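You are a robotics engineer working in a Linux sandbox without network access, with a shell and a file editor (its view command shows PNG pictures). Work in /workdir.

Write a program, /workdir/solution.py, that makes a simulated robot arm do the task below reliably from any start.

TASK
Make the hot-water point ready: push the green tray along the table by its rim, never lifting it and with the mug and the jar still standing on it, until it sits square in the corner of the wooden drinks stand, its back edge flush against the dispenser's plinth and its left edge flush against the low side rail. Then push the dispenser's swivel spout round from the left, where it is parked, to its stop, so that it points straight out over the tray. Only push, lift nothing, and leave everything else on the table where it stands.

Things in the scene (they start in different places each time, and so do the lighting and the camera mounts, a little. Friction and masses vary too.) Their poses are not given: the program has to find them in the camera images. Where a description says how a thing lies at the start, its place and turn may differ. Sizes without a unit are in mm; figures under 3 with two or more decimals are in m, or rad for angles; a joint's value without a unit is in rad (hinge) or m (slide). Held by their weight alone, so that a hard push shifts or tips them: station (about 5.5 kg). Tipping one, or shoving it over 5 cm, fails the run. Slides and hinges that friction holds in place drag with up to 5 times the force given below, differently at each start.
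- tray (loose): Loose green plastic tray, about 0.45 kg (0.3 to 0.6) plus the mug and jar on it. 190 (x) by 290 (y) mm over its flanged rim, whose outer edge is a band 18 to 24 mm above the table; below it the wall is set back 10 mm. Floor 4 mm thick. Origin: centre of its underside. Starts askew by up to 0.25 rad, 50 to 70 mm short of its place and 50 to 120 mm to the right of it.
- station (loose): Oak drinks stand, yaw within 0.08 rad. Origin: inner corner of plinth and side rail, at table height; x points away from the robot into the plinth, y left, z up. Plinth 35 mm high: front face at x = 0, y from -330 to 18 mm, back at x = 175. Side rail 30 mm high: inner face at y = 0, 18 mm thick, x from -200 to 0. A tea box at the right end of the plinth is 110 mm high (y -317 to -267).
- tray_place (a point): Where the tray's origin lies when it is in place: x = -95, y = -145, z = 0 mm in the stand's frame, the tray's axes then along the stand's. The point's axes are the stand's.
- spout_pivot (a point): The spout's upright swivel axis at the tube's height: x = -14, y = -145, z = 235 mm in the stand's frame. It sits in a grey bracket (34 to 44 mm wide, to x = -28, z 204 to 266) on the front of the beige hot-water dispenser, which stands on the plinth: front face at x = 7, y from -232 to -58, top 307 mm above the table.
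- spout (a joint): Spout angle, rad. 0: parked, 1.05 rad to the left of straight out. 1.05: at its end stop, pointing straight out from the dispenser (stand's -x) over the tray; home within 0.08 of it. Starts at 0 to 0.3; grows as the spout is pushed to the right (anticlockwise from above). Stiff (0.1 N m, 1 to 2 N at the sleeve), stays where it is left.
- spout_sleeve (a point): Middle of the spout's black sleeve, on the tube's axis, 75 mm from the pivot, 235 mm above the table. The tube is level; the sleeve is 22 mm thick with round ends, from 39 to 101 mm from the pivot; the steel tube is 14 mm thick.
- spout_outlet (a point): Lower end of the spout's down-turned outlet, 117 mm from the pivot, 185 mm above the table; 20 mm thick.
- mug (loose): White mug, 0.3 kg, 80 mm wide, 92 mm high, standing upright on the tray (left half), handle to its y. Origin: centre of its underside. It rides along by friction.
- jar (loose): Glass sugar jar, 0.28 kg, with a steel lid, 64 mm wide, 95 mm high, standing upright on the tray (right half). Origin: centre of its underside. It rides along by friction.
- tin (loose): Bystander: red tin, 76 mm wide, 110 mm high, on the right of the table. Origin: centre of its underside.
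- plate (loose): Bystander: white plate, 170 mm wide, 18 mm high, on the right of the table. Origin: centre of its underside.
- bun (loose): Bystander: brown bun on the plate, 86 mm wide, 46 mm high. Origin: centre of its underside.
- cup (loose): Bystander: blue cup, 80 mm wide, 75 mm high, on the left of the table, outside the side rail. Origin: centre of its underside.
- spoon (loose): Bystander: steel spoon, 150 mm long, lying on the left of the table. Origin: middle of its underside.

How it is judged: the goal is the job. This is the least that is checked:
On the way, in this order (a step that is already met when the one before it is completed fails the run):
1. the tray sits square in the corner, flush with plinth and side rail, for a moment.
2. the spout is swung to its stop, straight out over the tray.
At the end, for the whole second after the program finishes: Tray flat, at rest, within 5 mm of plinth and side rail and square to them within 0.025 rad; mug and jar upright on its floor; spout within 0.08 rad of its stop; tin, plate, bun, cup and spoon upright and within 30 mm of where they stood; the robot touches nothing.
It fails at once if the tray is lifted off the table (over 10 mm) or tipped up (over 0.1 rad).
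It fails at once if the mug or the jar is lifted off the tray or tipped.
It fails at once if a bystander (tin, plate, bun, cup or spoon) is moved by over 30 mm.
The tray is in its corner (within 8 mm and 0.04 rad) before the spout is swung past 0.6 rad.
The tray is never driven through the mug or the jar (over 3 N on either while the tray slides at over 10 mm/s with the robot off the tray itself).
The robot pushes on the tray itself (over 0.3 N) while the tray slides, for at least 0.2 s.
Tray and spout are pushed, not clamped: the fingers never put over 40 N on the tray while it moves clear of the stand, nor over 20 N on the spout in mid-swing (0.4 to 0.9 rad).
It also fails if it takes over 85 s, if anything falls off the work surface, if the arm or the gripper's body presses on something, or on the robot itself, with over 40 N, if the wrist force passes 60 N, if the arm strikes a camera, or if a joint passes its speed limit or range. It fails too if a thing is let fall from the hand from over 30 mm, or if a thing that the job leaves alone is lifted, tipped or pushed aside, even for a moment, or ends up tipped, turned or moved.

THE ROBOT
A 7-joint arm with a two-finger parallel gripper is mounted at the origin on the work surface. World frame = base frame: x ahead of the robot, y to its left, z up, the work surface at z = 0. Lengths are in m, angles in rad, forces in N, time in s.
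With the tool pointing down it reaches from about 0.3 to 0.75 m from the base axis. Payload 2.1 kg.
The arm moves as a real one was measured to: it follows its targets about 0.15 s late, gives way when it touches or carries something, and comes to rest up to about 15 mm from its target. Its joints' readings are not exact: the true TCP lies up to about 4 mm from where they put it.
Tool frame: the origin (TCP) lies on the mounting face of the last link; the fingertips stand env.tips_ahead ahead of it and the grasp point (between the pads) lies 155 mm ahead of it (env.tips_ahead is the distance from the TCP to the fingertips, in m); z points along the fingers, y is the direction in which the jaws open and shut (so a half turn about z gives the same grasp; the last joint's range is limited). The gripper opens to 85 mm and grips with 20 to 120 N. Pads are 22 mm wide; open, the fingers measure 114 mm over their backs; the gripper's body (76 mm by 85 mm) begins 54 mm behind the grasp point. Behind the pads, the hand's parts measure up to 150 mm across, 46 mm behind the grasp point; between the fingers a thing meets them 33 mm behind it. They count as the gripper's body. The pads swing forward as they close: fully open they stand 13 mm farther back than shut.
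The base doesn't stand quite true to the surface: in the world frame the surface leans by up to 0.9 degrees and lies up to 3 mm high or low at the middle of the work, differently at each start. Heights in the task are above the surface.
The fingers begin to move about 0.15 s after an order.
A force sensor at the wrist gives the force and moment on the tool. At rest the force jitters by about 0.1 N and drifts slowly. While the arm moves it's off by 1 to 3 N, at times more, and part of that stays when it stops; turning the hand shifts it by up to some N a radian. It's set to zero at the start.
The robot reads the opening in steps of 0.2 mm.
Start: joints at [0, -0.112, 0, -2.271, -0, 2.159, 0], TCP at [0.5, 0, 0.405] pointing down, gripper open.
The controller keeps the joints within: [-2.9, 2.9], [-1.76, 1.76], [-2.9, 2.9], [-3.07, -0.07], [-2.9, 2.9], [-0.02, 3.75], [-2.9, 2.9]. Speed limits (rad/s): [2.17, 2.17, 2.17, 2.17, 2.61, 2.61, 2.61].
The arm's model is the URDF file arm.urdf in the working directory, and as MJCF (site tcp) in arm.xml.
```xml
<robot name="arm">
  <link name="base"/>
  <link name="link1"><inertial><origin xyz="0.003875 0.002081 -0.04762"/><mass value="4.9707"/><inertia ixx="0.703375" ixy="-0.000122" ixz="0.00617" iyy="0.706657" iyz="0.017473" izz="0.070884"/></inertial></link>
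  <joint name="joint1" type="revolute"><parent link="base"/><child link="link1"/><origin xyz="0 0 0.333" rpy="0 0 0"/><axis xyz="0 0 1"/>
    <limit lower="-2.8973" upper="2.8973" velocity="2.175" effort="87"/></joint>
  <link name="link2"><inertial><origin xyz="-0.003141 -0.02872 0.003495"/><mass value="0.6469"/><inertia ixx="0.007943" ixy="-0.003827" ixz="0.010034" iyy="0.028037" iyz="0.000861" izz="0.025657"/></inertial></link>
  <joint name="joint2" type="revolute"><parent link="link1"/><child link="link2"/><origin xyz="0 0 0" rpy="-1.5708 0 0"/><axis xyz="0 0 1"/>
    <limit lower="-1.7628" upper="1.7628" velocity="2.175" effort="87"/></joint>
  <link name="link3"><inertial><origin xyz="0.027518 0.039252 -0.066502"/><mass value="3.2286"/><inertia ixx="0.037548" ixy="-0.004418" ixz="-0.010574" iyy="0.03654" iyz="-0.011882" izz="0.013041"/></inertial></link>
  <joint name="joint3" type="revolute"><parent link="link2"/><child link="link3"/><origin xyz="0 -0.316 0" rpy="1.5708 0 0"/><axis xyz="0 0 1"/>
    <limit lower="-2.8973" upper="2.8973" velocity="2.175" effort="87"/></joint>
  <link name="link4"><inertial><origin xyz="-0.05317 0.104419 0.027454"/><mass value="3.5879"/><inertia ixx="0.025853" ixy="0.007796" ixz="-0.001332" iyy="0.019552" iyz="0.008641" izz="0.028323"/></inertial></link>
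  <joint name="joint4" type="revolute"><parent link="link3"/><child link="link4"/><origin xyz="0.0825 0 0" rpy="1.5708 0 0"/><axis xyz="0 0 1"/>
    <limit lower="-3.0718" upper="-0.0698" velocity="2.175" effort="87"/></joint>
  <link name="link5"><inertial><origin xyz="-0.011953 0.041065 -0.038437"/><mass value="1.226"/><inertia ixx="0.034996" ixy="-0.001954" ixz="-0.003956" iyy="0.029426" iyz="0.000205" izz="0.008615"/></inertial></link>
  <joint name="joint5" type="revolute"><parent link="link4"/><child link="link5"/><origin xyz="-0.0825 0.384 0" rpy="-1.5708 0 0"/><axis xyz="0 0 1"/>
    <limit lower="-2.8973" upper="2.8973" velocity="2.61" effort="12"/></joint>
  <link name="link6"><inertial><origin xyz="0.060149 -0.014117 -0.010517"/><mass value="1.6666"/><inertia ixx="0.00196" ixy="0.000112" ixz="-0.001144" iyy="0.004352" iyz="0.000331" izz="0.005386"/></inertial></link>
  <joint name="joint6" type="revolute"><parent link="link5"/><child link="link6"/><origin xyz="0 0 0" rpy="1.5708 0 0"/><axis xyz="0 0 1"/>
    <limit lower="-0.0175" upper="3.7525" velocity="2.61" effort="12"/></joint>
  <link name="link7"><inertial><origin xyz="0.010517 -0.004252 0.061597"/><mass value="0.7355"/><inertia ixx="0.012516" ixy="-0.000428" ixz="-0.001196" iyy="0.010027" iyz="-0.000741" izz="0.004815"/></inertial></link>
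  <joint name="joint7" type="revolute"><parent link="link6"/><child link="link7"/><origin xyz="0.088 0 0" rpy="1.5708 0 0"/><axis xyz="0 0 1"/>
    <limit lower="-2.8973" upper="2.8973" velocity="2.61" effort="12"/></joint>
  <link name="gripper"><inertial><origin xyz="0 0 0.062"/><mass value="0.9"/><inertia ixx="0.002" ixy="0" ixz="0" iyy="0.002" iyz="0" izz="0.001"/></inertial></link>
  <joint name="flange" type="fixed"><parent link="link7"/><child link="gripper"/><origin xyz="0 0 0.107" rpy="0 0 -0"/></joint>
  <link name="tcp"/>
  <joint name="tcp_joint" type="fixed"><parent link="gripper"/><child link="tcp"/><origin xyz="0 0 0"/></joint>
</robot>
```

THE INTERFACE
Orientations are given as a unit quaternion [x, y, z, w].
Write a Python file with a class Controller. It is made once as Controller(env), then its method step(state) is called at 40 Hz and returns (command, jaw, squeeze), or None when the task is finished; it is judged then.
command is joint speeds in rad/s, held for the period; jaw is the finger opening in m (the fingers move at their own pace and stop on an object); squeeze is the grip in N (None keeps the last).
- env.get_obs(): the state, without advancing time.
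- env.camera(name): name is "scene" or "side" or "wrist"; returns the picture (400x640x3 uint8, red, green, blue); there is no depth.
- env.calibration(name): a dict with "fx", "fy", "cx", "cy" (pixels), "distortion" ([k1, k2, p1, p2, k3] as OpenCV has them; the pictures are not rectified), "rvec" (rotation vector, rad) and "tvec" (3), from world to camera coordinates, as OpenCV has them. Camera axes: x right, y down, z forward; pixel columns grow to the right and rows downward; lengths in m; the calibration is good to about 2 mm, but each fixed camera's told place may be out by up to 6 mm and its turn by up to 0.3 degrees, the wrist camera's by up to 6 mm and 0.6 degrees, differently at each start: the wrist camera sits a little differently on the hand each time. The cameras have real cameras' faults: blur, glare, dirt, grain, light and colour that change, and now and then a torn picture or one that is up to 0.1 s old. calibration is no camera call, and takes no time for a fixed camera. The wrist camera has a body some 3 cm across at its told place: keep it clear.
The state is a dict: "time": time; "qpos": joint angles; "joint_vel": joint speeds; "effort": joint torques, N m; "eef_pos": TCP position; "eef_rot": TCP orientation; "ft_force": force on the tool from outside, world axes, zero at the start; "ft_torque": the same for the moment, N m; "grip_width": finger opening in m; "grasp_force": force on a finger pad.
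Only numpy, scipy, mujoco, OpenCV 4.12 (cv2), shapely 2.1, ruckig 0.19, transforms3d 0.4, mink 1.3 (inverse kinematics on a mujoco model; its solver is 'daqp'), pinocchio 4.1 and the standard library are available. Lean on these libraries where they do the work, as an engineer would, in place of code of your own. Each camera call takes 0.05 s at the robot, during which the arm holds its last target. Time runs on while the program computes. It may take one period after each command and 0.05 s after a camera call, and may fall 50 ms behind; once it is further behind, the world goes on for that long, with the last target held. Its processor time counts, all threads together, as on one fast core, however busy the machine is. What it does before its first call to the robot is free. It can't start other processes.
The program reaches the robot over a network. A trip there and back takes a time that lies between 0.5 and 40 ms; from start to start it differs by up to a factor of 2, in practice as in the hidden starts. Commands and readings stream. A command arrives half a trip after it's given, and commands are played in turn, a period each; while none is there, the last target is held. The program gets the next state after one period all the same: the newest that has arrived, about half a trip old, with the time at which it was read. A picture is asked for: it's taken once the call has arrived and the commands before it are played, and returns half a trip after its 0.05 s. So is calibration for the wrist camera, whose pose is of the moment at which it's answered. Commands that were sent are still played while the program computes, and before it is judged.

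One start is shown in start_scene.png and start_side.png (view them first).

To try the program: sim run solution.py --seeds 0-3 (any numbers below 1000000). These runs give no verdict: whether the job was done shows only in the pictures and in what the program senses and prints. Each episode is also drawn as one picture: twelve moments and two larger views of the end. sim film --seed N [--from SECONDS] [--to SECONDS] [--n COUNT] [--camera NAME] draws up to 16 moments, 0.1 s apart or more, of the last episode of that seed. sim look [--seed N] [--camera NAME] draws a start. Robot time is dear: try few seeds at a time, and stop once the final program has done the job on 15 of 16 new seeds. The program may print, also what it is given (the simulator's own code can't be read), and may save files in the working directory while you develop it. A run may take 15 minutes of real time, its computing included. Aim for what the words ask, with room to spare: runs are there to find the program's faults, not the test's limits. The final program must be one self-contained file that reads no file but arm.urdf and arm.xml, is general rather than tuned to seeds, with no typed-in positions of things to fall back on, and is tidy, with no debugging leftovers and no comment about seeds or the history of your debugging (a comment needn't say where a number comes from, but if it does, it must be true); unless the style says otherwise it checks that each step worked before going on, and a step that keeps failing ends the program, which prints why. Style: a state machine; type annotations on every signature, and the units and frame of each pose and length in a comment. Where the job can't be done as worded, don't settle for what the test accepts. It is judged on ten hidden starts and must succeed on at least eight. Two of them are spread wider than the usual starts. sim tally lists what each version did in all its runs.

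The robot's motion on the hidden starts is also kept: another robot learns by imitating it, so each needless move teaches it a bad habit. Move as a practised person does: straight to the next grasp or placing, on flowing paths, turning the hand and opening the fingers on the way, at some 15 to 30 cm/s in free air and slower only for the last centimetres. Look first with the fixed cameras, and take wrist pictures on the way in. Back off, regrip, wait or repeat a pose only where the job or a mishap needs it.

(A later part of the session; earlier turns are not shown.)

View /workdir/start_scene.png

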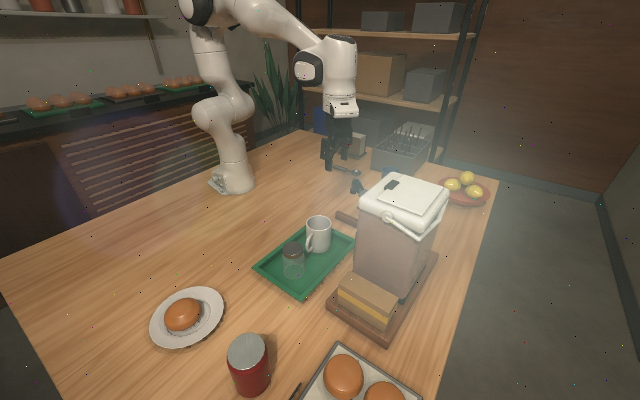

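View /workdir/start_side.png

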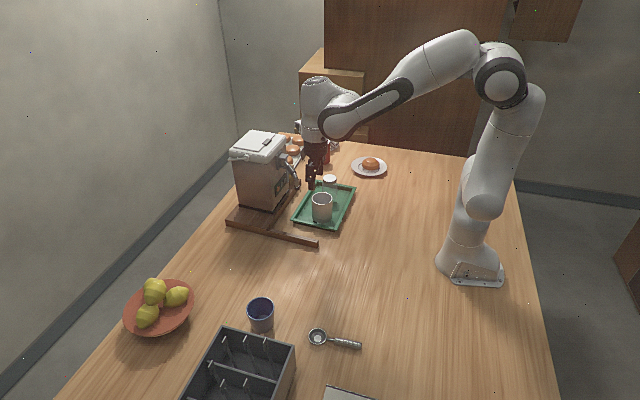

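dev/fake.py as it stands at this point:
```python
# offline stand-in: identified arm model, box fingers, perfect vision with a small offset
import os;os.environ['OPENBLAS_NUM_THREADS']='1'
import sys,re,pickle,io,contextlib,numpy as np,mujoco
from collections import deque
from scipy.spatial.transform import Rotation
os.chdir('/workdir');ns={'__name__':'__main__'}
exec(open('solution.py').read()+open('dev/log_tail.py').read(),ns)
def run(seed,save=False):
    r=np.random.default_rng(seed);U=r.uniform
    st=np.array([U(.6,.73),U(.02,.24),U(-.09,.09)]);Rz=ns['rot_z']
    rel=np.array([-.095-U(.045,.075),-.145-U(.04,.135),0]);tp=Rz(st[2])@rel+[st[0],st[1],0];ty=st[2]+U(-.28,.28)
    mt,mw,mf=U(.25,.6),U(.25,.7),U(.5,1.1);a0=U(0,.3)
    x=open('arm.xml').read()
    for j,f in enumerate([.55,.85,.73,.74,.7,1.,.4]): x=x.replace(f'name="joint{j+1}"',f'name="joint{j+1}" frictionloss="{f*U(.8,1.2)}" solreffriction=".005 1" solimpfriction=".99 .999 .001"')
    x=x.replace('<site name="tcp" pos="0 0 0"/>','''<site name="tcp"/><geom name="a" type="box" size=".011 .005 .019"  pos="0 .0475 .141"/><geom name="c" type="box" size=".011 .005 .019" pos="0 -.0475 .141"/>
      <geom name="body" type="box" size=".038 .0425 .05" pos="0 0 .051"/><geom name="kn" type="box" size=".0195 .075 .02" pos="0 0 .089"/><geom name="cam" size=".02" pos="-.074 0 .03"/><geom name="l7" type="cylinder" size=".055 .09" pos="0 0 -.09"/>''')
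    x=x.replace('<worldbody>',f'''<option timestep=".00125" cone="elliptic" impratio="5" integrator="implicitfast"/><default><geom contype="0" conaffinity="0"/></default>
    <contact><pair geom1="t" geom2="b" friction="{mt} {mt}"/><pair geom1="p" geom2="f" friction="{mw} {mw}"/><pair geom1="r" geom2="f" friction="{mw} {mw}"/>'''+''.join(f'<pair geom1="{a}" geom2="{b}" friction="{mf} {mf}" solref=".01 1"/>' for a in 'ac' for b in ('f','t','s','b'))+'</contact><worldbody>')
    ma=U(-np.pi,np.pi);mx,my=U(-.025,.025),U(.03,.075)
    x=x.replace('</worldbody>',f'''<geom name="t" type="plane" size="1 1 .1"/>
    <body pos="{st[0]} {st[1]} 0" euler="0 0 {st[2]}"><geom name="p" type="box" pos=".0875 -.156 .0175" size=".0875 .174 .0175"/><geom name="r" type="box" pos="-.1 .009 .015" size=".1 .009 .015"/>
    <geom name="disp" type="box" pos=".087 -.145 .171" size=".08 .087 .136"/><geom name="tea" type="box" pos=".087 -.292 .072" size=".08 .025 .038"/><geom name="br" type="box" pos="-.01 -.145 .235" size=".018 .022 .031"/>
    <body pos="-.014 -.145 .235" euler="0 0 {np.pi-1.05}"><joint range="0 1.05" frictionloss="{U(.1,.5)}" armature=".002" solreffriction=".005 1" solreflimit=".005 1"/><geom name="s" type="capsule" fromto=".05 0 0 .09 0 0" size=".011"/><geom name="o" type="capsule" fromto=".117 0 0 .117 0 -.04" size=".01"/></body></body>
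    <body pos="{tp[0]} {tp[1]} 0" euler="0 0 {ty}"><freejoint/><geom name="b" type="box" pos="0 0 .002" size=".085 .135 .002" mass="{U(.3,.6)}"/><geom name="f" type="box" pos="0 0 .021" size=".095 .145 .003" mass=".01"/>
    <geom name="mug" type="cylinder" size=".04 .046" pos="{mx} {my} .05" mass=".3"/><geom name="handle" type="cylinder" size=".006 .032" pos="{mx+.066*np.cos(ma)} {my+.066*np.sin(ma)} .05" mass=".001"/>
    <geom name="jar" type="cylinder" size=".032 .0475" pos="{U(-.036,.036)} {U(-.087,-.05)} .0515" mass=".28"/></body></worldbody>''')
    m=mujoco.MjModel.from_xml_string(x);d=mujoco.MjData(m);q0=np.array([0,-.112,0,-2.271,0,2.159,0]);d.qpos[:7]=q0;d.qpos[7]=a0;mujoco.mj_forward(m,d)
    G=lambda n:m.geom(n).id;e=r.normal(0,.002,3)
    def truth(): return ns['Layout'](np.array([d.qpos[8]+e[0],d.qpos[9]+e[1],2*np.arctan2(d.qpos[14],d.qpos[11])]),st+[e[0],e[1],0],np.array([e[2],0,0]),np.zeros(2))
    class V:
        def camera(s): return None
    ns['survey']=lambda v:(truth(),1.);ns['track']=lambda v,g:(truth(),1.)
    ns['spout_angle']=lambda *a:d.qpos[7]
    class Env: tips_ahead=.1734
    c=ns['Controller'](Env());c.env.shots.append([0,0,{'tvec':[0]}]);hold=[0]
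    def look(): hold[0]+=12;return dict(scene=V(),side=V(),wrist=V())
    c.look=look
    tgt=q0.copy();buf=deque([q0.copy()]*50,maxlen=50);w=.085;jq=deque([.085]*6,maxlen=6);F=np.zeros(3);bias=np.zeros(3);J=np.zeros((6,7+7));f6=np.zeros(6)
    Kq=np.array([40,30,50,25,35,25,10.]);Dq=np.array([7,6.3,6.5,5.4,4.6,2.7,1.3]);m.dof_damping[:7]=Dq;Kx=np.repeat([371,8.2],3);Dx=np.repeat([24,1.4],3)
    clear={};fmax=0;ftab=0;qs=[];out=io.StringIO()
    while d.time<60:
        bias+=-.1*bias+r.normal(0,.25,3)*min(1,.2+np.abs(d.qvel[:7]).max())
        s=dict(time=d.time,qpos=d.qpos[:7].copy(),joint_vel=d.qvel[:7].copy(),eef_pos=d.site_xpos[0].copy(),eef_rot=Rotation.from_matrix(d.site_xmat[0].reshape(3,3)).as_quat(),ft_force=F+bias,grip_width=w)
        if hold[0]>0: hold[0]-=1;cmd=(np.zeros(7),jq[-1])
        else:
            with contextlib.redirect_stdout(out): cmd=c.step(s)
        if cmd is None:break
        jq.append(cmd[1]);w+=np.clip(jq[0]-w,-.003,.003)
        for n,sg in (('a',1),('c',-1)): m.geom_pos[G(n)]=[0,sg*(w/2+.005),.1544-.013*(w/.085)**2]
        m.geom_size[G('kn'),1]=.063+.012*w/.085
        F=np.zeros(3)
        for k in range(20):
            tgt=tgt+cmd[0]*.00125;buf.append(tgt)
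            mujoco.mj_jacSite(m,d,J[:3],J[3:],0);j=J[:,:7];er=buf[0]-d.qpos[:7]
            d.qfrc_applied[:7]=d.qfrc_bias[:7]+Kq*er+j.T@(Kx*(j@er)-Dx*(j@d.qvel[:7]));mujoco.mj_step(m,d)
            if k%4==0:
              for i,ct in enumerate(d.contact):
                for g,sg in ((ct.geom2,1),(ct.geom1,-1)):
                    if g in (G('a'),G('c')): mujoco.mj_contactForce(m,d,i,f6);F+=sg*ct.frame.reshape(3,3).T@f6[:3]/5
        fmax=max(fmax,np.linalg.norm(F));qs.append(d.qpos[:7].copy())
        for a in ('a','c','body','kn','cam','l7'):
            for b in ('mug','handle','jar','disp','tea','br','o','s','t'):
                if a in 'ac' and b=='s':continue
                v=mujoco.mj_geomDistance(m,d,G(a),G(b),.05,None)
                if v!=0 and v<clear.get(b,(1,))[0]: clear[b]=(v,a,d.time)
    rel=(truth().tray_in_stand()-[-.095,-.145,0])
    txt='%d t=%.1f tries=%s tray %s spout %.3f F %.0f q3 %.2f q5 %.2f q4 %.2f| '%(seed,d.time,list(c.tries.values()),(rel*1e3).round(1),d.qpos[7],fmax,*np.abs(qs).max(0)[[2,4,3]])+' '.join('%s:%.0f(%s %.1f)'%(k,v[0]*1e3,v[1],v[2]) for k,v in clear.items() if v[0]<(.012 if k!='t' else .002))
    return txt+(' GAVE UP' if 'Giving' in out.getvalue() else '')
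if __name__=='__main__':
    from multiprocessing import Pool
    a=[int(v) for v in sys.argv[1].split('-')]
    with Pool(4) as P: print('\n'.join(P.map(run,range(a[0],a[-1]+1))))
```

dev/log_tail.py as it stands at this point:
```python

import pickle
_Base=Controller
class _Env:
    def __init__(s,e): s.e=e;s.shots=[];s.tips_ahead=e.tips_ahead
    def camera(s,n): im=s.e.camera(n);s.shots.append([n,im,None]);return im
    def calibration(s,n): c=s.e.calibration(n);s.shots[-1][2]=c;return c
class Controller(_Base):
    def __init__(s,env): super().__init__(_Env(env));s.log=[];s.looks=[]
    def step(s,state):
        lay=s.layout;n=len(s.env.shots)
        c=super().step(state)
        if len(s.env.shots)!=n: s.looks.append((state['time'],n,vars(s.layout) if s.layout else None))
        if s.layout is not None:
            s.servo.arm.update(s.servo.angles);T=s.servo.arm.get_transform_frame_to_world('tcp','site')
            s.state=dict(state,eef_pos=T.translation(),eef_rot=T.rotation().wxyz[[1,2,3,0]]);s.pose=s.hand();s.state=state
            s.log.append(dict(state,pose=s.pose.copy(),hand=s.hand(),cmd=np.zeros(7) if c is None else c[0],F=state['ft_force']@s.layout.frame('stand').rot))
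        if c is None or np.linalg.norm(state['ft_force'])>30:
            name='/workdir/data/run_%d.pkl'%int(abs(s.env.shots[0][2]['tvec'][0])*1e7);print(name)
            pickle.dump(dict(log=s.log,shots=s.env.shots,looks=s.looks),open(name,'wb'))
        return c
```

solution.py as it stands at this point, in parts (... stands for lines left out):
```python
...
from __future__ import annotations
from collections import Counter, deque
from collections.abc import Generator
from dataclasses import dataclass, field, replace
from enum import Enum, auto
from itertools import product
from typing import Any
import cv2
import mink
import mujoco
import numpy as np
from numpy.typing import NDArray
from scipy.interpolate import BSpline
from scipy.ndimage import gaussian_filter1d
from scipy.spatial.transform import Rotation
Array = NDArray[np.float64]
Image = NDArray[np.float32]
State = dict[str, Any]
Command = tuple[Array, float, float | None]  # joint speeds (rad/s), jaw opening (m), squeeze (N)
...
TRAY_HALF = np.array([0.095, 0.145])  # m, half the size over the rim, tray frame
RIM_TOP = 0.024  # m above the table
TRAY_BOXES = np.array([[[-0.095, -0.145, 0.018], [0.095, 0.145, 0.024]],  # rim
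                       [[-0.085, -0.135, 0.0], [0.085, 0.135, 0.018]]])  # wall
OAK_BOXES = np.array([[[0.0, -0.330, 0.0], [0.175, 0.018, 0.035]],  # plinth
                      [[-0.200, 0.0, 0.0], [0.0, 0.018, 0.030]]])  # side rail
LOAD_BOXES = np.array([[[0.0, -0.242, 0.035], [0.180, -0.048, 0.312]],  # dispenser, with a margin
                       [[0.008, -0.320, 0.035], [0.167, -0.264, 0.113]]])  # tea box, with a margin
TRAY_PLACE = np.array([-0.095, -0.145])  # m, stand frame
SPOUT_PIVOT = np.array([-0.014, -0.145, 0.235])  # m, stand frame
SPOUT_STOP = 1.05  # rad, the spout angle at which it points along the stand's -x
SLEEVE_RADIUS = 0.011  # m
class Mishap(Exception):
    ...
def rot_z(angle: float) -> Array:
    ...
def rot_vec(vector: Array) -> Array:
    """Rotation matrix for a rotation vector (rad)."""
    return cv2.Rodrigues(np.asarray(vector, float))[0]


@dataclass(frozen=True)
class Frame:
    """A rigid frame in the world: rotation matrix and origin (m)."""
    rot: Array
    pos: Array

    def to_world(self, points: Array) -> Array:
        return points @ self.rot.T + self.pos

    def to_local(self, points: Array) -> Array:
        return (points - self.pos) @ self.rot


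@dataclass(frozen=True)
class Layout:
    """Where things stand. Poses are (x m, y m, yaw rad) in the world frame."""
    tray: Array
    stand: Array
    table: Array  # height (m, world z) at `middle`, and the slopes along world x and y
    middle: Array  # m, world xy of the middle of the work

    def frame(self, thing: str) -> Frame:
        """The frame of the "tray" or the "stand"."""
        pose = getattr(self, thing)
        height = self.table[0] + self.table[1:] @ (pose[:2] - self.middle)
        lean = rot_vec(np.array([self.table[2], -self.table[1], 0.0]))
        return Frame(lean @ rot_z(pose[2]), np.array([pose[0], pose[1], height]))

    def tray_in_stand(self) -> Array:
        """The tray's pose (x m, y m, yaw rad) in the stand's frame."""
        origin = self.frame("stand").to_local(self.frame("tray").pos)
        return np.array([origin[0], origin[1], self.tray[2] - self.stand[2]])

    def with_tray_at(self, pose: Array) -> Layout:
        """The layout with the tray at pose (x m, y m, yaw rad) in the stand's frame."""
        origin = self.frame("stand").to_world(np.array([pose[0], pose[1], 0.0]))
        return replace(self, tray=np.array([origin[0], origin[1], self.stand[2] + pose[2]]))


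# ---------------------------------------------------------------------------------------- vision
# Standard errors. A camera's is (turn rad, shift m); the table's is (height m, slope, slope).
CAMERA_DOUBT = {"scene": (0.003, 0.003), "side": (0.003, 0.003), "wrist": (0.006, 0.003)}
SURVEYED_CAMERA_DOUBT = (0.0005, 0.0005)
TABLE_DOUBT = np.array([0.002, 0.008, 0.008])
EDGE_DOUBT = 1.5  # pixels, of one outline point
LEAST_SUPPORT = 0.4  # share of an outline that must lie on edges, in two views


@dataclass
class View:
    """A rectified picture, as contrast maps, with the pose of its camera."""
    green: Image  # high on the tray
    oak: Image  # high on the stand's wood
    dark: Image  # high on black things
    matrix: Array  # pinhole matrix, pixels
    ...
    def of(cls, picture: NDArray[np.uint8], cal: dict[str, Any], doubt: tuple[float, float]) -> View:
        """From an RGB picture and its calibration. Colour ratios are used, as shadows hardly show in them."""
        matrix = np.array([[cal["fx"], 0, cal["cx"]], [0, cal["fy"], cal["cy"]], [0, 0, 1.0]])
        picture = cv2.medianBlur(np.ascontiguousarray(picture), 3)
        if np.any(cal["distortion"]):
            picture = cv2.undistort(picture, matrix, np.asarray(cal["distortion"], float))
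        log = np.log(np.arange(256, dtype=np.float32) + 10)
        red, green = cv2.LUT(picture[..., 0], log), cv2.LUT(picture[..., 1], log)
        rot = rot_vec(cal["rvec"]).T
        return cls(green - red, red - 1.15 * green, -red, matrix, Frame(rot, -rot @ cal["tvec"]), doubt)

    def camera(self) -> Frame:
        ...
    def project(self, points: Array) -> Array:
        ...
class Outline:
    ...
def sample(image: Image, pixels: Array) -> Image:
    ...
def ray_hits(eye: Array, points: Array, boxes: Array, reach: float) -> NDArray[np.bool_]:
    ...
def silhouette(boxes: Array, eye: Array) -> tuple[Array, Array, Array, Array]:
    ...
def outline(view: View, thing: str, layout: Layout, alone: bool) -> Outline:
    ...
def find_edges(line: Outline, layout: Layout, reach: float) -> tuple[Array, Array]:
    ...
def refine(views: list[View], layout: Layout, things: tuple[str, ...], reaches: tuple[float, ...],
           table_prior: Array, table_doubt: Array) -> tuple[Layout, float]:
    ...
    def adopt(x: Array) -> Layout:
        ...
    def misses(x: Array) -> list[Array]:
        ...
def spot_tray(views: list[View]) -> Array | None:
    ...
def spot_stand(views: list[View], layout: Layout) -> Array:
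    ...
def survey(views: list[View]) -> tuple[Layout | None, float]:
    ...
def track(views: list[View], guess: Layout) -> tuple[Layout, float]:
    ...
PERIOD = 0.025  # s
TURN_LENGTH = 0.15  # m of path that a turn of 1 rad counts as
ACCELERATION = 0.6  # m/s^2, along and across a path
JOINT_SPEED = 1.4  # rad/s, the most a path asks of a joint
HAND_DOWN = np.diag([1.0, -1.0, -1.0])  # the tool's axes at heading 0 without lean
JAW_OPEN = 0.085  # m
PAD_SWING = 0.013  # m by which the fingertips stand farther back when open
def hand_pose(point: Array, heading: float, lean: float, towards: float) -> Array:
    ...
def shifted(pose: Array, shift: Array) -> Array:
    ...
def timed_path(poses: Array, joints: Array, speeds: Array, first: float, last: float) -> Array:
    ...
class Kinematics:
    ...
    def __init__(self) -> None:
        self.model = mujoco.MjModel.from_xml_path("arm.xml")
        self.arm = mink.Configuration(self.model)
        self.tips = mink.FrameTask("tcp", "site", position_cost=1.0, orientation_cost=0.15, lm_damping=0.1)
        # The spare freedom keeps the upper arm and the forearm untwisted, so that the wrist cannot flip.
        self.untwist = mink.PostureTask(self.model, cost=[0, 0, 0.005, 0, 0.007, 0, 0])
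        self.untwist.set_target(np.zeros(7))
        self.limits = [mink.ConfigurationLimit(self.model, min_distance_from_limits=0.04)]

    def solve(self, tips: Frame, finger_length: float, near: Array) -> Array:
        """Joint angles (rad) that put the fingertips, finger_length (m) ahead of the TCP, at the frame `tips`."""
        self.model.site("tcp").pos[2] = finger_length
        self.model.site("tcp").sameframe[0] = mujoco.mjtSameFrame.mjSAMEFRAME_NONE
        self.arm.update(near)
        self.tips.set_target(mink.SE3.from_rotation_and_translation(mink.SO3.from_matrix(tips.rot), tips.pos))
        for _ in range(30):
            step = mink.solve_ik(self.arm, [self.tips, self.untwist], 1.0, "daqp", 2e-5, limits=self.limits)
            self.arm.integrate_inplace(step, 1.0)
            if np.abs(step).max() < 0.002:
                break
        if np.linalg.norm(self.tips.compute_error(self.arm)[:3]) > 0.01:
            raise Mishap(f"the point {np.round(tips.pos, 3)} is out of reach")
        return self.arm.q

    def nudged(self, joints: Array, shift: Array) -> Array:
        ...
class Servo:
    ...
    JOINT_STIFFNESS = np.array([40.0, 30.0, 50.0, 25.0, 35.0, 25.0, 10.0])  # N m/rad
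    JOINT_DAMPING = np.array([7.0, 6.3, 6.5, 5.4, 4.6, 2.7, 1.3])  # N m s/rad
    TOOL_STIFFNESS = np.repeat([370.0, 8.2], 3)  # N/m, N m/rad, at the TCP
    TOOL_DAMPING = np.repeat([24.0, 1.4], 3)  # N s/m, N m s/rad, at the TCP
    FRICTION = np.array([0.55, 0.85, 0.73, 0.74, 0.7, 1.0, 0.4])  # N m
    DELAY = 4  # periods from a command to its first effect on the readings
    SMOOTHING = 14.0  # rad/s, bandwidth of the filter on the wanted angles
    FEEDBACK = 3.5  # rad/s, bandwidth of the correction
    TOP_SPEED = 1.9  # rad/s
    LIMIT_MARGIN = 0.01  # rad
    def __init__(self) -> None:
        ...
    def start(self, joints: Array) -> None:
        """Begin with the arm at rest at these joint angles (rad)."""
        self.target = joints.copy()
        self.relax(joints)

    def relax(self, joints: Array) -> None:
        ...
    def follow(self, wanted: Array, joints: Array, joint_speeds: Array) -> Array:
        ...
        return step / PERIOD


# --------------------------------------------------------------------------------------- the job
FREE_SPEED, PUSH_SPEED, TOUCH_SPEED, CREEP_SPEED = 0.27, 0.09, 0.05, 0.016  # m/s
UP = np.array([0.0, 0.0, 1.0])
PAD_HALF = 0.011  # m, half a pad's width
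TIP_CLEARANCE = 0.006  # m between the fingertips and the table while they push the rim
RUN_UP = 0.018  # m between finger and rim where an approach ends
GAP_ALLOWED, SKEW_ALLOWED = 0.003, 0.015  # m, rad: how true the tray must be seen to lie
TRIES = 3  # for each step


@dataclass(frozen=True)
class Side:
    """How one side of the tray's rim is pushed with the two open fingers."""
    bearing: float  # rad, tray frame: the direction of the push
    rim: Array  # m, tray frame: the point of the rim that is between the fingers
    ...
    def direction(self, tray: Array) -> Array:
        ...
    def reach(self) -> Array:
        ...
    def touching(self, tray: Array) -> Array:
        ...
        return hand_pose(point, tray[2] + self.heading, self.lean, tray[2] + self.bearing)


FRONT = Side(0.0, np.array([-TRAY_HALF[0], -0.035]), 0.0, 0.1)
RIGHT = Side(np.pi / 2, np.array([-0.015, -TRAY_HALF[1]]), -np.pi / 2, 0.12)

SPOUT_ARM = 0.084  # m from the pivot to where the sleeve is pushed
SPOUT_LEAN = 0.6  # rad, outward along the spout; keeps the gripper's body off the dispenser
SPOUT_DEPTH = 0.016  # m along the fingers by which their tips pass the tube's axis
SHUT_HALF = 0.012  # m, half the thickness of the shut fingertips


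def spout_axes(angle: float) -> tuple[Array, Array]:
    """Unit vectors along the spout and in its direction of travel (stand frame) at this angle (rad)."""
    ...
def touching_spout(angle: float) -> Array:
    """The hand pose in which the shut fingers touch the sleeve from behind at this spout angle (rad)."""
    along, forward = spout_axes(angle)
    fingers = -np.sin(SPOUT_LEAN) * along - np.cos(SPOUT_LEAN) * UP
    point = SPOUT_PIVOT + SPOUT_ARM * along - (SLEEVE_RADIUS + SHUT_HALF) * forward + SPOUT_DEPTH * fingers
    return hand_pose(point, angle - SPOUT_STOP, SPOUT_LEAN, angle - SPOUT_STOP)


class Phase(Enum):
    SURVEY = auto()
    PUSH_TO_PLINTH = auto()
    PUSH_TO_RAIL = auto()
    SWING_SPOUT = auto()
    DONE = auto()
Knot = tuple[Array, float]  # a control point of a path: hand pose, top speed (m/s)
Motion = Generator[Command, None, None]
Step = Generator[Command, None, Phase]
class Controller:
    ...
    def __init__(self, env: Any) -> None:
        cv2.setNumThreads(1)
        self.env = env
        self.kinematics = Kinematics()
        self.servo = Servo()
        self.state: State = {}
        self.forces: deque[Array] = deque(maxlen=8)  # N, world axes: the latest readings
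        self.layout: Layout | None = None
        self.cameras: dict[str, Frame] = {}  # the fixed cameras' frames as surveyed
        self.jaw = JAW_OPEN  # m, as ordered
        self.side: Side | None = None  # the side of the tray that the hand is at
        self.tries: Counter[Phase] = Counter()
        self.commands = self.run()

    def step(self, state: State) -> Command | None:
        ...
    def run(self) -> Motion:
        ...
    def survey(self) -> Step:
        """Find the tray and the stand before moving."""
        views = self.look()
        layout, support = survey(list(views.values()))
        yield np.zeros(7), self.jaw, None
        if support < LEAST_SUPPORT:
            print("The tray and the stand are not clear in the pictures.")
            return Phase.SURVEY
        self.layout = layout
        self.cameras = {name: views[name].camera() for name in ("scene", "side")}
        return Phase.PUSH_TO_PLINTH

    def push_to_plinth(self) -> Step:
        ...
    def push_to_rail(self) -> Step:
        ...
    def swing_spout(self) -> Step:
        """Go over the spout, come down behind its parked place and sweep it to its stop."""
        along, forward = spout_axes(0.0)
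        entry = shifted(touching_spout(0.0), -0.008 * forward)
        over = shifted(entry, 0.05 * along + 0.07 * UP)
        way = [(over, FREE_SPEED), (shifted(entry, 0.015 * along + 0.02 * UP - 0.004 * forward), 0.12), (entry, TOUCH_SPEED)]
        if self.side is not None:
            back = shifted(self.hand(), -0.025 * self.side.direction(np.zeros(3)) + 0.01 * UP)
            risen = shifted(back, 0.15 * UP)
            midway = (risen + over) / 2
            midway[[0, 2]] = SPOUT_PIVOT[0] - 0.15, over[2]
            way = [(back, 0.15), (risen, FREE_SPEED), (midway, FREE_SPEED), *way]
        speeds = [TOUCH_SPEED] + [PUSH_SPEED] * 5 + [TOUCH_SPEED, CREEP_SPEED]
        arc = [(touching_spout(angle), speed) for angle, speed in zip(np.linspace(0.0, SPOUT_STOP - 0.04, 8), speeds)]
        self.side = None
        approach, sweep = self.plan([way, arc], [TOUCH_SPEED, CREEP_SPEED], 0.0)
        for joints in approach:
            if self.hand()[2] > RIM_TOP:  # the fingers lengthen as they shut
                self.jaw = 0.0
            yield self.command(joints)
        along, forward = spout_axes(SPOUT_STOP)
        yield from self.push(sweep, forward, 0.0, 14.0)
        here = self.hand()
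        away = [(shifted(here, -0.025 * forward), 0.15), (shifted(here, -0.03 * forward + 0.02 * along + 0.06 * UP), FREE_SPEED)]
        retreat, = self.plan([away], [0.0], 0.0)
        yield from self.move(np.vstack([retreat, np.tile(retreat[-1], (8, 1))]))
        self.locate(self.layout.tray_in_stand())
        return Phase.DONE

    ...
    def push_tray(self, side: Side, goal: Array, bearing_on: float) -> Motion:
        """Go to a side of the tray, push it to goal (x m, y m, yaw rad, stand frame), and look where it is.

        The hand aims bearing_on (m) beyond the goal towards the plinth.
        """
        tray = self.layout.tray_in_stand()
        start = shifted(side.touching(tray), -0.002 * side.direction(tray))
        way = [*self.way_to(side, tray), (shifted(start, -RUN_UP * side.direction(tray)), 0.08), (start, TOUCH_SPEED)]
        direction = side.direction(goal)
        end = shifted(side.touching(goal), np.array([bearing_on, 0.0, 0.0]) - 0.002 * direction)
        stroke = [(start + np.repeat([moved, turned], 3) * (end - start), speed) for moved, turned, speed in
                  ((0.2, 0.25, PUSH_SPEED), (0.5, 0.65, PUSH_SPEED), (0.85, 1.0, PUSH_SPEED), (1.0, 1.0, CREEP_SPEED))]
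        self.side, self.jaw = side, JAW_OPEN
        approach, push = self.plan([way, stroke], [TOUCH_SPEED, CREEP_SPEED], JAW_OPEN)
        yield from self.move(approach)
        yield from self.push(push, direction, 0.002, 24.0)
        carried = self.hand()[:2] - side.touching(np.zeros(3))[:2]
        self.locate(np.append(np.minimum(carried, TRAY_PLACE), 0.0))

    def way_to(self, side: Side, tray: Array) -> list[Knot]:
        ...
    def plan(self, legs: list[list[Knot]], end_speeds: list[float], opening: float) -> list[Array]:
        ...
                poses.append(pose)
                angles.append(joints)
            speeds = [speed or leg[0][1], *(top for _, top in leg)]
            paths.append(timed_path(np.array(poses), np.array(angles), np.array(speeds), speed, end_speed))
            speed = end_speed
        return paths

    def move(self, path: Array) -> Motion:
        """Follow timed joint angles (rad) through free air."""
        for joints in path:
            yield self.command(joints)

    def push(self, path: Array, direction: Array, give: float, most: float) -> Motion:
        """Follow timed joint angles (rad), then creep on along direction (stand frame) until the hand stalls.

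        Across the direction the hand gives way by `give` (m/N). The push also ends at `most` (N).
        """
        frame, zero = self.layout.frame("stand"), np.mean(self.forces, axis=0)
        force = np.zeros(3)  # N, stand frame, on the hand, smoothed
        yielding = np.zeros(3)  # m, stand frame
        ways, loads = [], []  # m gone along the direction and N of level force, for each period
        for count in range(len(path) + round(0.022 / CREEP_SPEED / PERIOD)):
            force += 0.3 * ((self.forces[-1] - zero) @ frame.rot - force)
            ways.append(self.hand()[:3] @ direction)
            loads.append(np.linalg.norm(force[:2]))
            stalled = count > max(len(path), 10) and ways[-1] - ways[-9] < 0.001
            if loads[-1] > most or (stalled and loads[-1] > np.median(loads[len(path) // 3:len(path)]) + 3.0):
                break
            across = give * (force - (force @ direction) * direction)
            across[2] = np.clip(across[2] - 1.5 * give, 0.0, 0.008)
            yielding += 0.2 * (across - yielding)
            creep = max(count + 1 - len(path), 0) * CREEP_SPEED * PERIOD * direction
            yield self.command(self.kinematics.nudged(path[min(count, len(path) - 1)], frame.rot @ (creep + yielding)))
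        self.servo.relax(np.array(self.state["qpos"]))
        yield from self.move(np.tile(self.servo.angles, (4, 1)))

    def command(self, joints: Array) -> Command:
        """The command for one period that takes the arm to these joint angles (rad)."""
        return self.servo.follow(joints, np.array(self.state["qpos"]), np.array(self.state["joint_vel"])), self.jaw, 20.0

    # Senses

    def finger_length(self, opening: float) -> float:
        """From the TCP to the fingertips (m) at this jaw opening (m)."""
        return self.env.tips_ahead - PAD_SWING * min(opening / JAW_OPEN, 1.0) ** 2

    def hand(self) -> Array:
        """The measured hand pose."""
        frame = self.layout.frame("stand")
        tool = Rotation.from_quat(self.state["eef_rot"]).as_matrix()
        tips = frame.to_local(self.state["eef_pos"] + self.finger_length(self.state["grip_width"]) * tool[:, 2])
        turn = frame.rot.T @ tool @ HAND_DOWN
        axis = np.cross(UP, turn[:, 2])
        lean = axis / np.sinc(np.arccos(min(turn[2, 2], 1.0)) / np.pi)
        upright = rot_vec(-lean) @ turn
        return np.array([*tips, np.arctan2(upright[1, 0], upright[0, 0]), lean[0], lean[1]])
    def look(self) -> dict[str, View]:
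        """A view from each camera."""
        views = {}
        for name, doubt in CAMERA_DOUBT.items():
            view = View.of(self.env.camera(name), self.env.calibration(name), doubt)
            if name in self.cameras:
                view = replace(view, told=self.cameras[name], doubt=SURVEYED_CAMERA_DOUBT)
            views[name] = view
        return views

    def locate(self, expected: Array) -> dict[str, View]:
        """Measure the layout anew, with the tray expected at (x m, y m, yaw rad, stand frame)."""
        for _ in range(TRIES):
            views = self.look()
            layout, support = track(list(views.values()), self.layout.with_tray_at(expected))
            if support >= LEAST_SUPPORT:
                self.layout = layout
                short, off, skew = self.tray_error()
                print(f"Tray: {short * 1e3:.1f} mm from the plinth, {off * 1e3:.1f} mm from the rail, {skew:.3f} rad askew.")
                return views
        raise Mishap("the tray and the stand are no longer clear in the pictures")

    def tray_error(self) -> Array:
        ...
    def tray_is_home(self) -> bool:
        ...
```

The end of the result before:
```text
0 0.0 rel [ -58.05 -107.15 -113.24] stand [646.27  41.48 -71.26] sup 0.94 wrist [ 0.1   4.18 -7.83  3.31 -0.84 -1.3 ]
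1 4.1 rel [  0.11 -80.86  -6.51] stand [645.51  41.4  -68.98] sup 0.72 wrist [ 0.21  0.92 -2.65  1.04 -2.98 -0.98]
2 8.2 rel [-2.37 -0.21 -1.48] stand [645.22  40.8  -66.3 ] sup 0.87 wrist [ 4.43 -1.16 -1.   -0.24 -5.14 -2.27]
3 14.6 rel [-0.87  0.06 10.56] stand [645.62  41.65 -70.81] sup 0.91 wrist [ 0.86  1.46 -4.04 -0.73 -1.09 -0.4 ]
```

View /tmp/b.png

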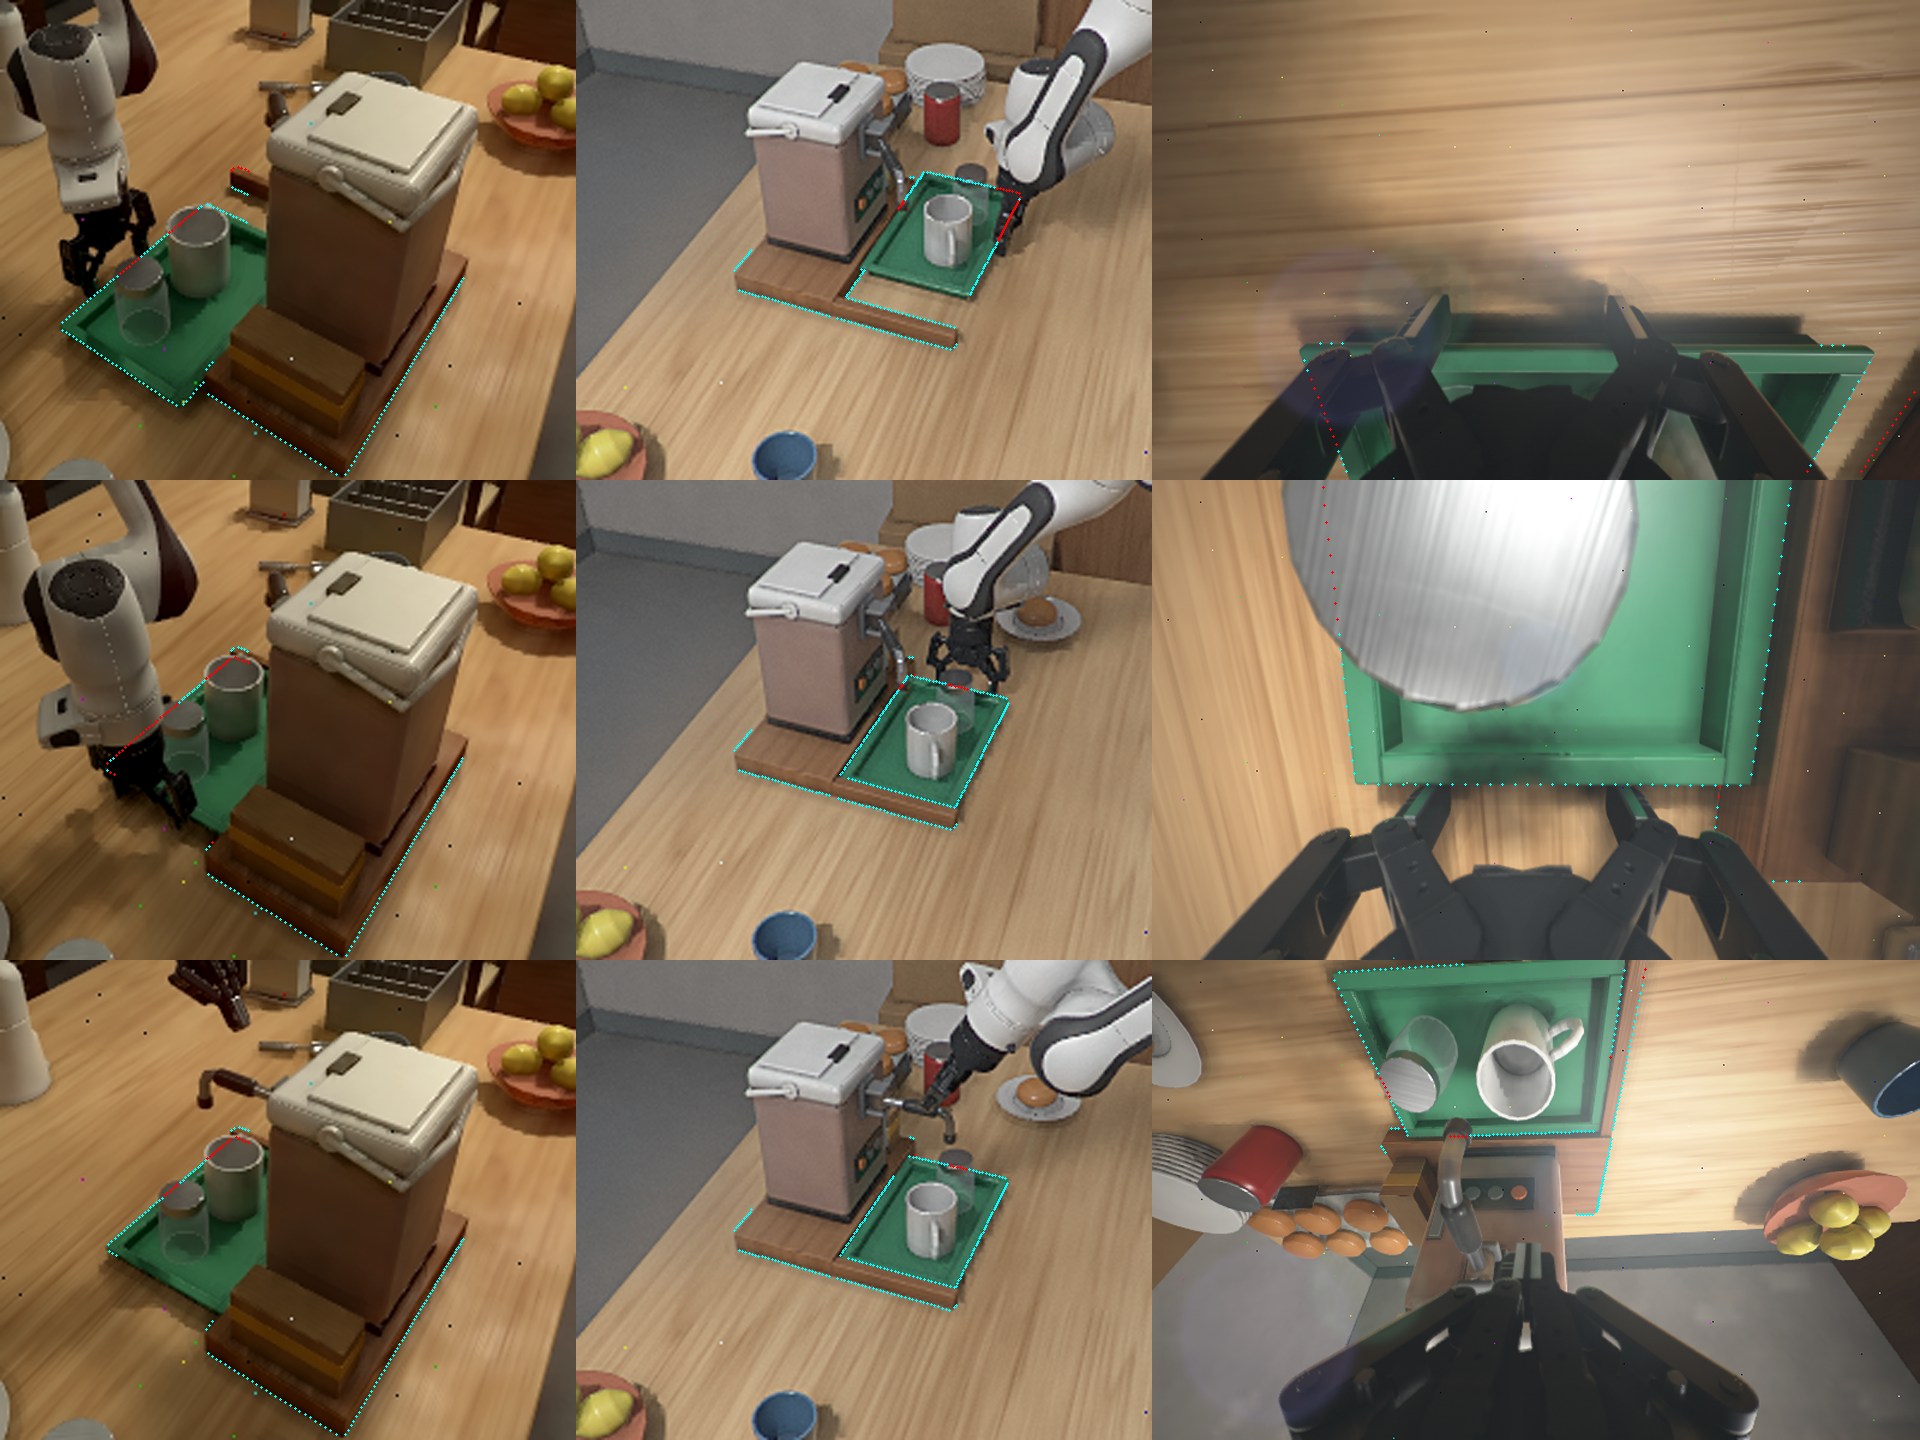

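```bash
cd /workdir; python - <<'E'
s=open('solution.py').read()
def rep(a,b):
    global s
    assert a in s,a
    s=s.replace(a,b)
rep("SPOUT_LEAN = 0.6  # rad, outward along the spout; keeps the gripper's body off the dispenser","SPOUT_LEANS = (0.55, 0.2)  # rad, when parked and at the stop; keeps the gripper's body off the dispenser")
rep("    fingers = -np.sin(SPOUT_LEAN) * along - np.cos(SPOUT_LEAN) * UP","    lean = np.interp(angle, (0.0, SPOUT_STOP), SPOUT_LEANS)\n    fingers = -np.sin(lean) * along - np.cos(lean) * UP")
rep("angle - SPOUT_STOP, SPOUT_LEAN, angle","angle - SPOUT_STOP, lean, angle")
rep("TIP_CLEARANCE = 0.006","TIP_CLEARANCE = 0.008")
rep('''        self.limits = [mink.Conf''','''        self.stay = mink.PostureTask(self.model, cost=[0, 0, 0.004, 0, 0, 0, 0])  # no needless elbow swings
        self.limits = [mink.Conf''')
rep("        self.arm.update(near)\n","        self.arm.update(near)\n        self.stay.set_target(near)\n")
rep("[self.tips, self.untwist]","[self.tips, self.untwist, self.stay]")
a=s.index("        yield from self.push(sweep");b=s.index("    # Moves")
s=s[:a]+'''        blocked = yield from self.push(sweep, forward, 0.0, SPOUT_FORCE_LIMIT)
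        here = self.hand()
        angle = SPOUT_STOP + (here - touching_spout(SPOUT_STOP))[:3] @ forward / SPOUT_ARM
        print(f"Spout: the hand {'met a stop' if blocked else 'met no stop'} at {angle:.2f} rad.")
        away = [(shifted(here, -0.025 * forward), 0.15), (shifted(here, -0.03 * forward + 0.02 * along + 0.06 * UP), FREE_SPEED)]
        yield from self.move(self.plan([away], [0.0], 0.0)[0])
        yield from self.settle(0.2)
        return Phase.DONE if blocked and abs(angle - SPOUT_STOP) < STOP_ALLOWED else Phase.SWING_SPOUT

'''+s[b:]
rep("TRIES = 3  # for each step\n","""STOP_ALLOWED = 0.12  # rad by which the stop may be felt from where the cameras put it
STALL_TIME, STALL_WAY, STALL_RISE = 0.2, 0.001, 3.0  # s, m, N above the sliding force: the hand is blocked
OVERRUN = 0.022  # m that a push may creep on beyond its planned end
TRAY_FORCE_LIMIT, SPOUT_FORCE_LIMIT, BUMP_FORCE = 22.0, 15.0, 25.0  # N
TRIES = 3  # for each step
""")
rep("direction, 0.002, 24.0)","direction, 0.002, TRAY_FORCE_LIMIT)")
a=s.index("    def move(");b=s.index("    def command(")
s=s[:a]+'''    def move(self, path: Array) -> Motion:
        """Follow timed joint angles (rad) through free air."""
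        for joints in path:
            if np.linalg.norm(np.mean(self.forces, axis=0)) > BUMP_FORCE:
                raise Mishap("the hand ran into something")
            yield self.command(joints)

    def settle(self, duration: float) -> Motion:
        """Hold the last wanted joint angles for duration (s)."""
        for _ in range(round(duration / PERIOD)):
            yield self.command(self.wanted)

    def push(self, path: Array, direction: Array, give: float, limit: float) -> Generator[Command, None, bool]:
        """Follow timed joint angles (rad), then creep on along direction (stand frame) until blocked.

        Across the direction the hand gives way by `give` (m/N); a force of `limit` (N) also counts as
        blocked. The hand then stops pressing. Returns whether it was blocked.
        """
        frame, zero = self.layout.frame("stand"), np.mean(self.forces, axis=0)
        window = round(STALL_TIME / PERIOD)
        force = np.zeros(3)  # N, stand frame, on the hand, smoothed
        yielding = np.zeros(3)  # m, stand frame
        ways, loads = [], []  # m gone along the direction and N against it, for each period
        blocked = False
        for count in range(len(path) + round(OVERRUN / CREEP_SPEED / PERIOD)):
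            force += 0.3 * ((self.forces[-1] - zero) @ frame.rot - force)
            ways.append(self.hand()[:3] @ direction)
            loads.append(-force @ direction)
            if count > max(len(path), window) and ways[-1] - ways[-1 - window] < STALL_WAY:
                blocked = bool(loads[-1] > np.median(loads[:len(path)][-3 * window:]) + STALL_RISE)
            blocked = blocked or loads[-1] > limit
            if blocked:
                break
            across = give * (force + loads[-1] * direction)
            across[2] = np.clip(across[2] - 1.5 * give, 0.0, 0.008)  # rises off the table, never sinks
            yielding += 0.2 * (across - yielding)
            creep = max(count + 1 - len(path), 0) * CREEP_SPEED * PERIOD * direction
            yield self.command(self.kinematics.nudged(path[min(count, len(path) - 1)], frame.rot @ (creep + yielding)))
        self.wanted = np.array(self.state["qpos"])
        self.servo.relax(self.wanted)
        yield from self.settle(0.1)
        return blocked

'''+s[b:]
rep('''these joint angles (rad)."""
        return self.servo.follow''','''these joint angles (rad)."""
        self.wanted = joints
        return self.servo.follow''')
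rep("        self.jaw = JAW_OPEN  # m, as ordered\n","        self.wanted = np.zeros(7)  # rad, the joint angles last asked for\n        self.jaw = JAW_OPEN  # m, as ordered\n")
rep("            yield self.command(joints)\n        along, forward = spout_axes(SPOUT_STOP)","            yield from self.move(joints[None])\n        along, forward = spout_axes(SPOUT_STOP)")
rep("    dark: Image  # high on black things\n","");rep(" -red, matrix"," matrix")
rep("def locate(self, expected: Array) -> dict[str, View]:","def locate(self, expected: Array) -> None:");rep("                return views\n        raise","                return\n        raise")
rep("            views = self.look()\n            layout, support = track(list(views.values()),","            layout, support = track(list(self.look().values()),")
open('solution.py','w').write(s)
s=open('dev/log_tail.py').read()
s=s.replace("        if c is None or","""        if c is None and s.layout is not None and hasattr(s.env.e,'camera'):
            n=len(s.env.shots);s.look();s.looks.append((state['time'],n,vars(s.layout)))
        if c is None or""")
open('dev/log_tail.py','w').write(s)
s=open('dev/fake.py').read()
s=s.replace("    return txt+","    txt+=' travel %s'%np.abs(np.diff(qs,axis=0)).sum(0).round(1)\n    return txt+")
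open('dev/fake.py','w').write(s)
E
python dev/fake.py 0-23
```

```text
0 t=15.0 tries=[1, 1, 1, 1] tray [-1.1 -0.3  2.8] spout 1.050 F 12 q3 0.32 q5 0.57 q4 2.59|  travel [2.9 2.4 1.1 2.2 1.5 2.5 4.9]
1 t=14.7 tries=[1, 1, 1, 1] tray [-0. -0. -0.] spout 1.050 F 12 q3 0.34 q5 0.52 q4 2.94| o:8(a 13.1) travel [2.4 2.8 1.2 2.7 1.3 2.9 3.4]
2 t=15.3 tries=[1, 1, 1, 1] tray [-0.9 -0.2  2.6] spout 1.050 F 9 q3 0.18 q5 0.69 q4 2.64| o:10(a 12.3) travel [2.6 2.4 0.8 2.3 1.8 2.5 5.2]
3 t=14.8 tries=[1, 1, 1, 1] tray [ 0.  0. -0.] spout 1.050 F 16 q3 0.22 q5 0.72 q4 2.85| o:10(a 11.6) travel [2.3 2.6 0.9 2.4 2.  2.6 4.9]
4 t=14.5 tries=[1, 1, 1, 1] tray [-0.7 -0.2  2.6] spout 1.050 F 15 q3 0.44 q5 0.49 q4 2.46| jar:10(body 6.7) disp:12(body 11.5) travel [2.5 2.5 1.1 2.4 1.2 2.4 3.9]
5 t=13.7 tries=[1, 1, 1, 1] tray [-0.2 -0.   0.1] spout 1.050 F 9 q3 0.41 q5 0.47 q4 2.70| jar:7(body 6.5) o:10(a 10.9) travel [2.2 2.5 1.1 2.4 1.1 2.6 3.4]
6 t=15.8 tries=[1, 1, 1, 1] tray [-0.7 -0.2  2.3] spout 1.050 F 12 q3 0.29 q5 0.60 q4 2.64| o:7(a 12.7) travel [2.9 2.5 1.  2.4 1.6 2.6 4.8]
7 t=14.3 tries=[1, 1, 1, 1] tray [-0.1 -0.   0. ] spout 1.050 F 9 q3 0.39 q5 0.51 q4 2.67| jar:6(body 7.7) o:9(a 11.4) travel [2.6 2.5 1.3 2.2 1.3 2.5 4.3]
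8 t=15.3 tries=[1, 1, 1, 1] tray [-0.6 -0.   0.4] spout 1.050 F 10 q3 0.30 q5 0.55 q4 2.96| o:11(a 12.5) travel [2.5 2.9 1.  2.7 1.3 3.  3.5]
9 t=15.4 tries=[1, 1, 1, 1] tray [-0.3 -0.   0.4] spout 1.050 F 13 q3 0.40 q5 0.53 q4 2.45| o:11(a 12.5) travel [2.9 2.5 1.2 2.2 1.4 2.3 5. ]
10 t=14.7 tries=[1, 1, 1, 1] tray [-0.7 -0.2  1.9] spout 1.050 F 14 q3 0.43 q5 0.52 q4 2.47|  travel [2.5 2.6 1.1 2.6 1.3 2.5 4.1]
11 t=14.6 tries=[1, 1, 1, 1] tray [-0.1 -0.   0.1] spout 1.050 F 11 q3 0.25 q5 0.68 q4 2.81| o:9(a 11.7) travel [2.7 2.6 1.1 2.2 2.  2.6 5.2]
12 t=14.5 tries=[1, 1, 1, 1] tray [-0.1 -0.  -0.1] spout 1.050 F 16 q3 0.27 q5 0.57 q4 2.96| o:12(a 11.8) travel [2.6 2.9 1.4 2.6 1.6 2.9 3.9]
13 t=13.4 tries=[1, 1, 1, 1] tray [-0.1 -0.  -0. ] spout 1.050 F 20 q3 0.43 q5 0.45 q4 2.56|  travel [2.4 2.4 1.2 2.1 1.2 2.3 4.2]
14 t=15.1 tries=[1, 1, 1, 1] tray [-0.2 -0.   0.5] spout 1.050 F 13 q3 0.40 q5 0.53 q4 2.57| o:11(a 12.2) travel [2.7 2.5 1.1 2.4 1.4 2.4 4.4]
15 t=14.4 tries=[1, 1, 1, 1] tray [-0.3 -0.1  0.5] spout 1.050 F 13 q3 0.38 q5 0.49 q4 2.75|  travel [2.3 2.6 1.1 2.5 1.2 2.7 3.8]
16 t=15.1 tries=[1, 1, 1, 1] tray [-0.5 -0.2  2.4] spout 1.050 F 13 q3 0.30 q5 0.57 q4 2.83| o:12(a 12.2) travel [2.5 2.6 1.  2.5 1.4 2.8 4. ]
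17 t=14.5 tries=[1, 1, 1, 1] tray [-0.6 -0.3  3. ] spout 1.050 F 10 q3 0.39 q5 0.55 q4 2.59| o:8(a 11.3) travel [2.6 2.4 1.  2.3 1.4 2.4 4.1]
18 t=15.3 tries=[1, 1, 1, 1] tray [-0.6 -0.2  1.6] spout 1.050 F 14 q3 0.28 q5 0.58 q4 2.81| jar:5(body 7.9) o:9(a 12.2) travel [2.8 2.6 1.1 2.5 1.5 2.8 4.3]
19 t=14.3 tries=[1, 1, 1, 1] tray [-0.  -0.  -0.1] spout 1.050 F 13 q3 0.33 q5 0.53 q4 2.85| o:11(a 11.6) travel [2.6 2.7 1.2 2.4 1.4 2.8 3.8]
20 t=14.4 tries=[1, 1, 1, 1] tray [-0.5 -0.1  0.7] spout 1.050 F 12 q3 0.20 q5 0.63 q4 2.94| handle:10(kn 3.8) jar:10(body 6.7) disp:11(body 11.4) travel [2.3 2.8 0.9 2.6 1.5 2.9 4. ]
21 t=15.0 tries=[1, 1, 1, 1] tray [-0.7 -0.2  2.4] spout 1.050 F 16 q3 0.40 q5 0.52 q4 2.51| jar:5(body 7.0) o:10(a 12.1) travel [2.8 2.4 1.2 2.1 1.4 2.3 4.8]
22 t=15.5 tries=[1, 1, 1, 1] tray [-0.5 -0.   0.3] spout 1.050 F 15 q3 0.22 q5 0.65 q4 2.73| jar:9(body 4.8) travel [2.9 2.5 1.1 2.2 1.8 2.5 5.4]
23 t=14.9 tries=[1, 1, 1, 1] tray [-0.6 -0.1  1.5] spout 1.050 F 11 q3 0.37 q5 0.51 q4 2.70| o:8(a 11.9) travel [2.8 2.5 1.3 2.3 1.4 2.6 4.4]
```

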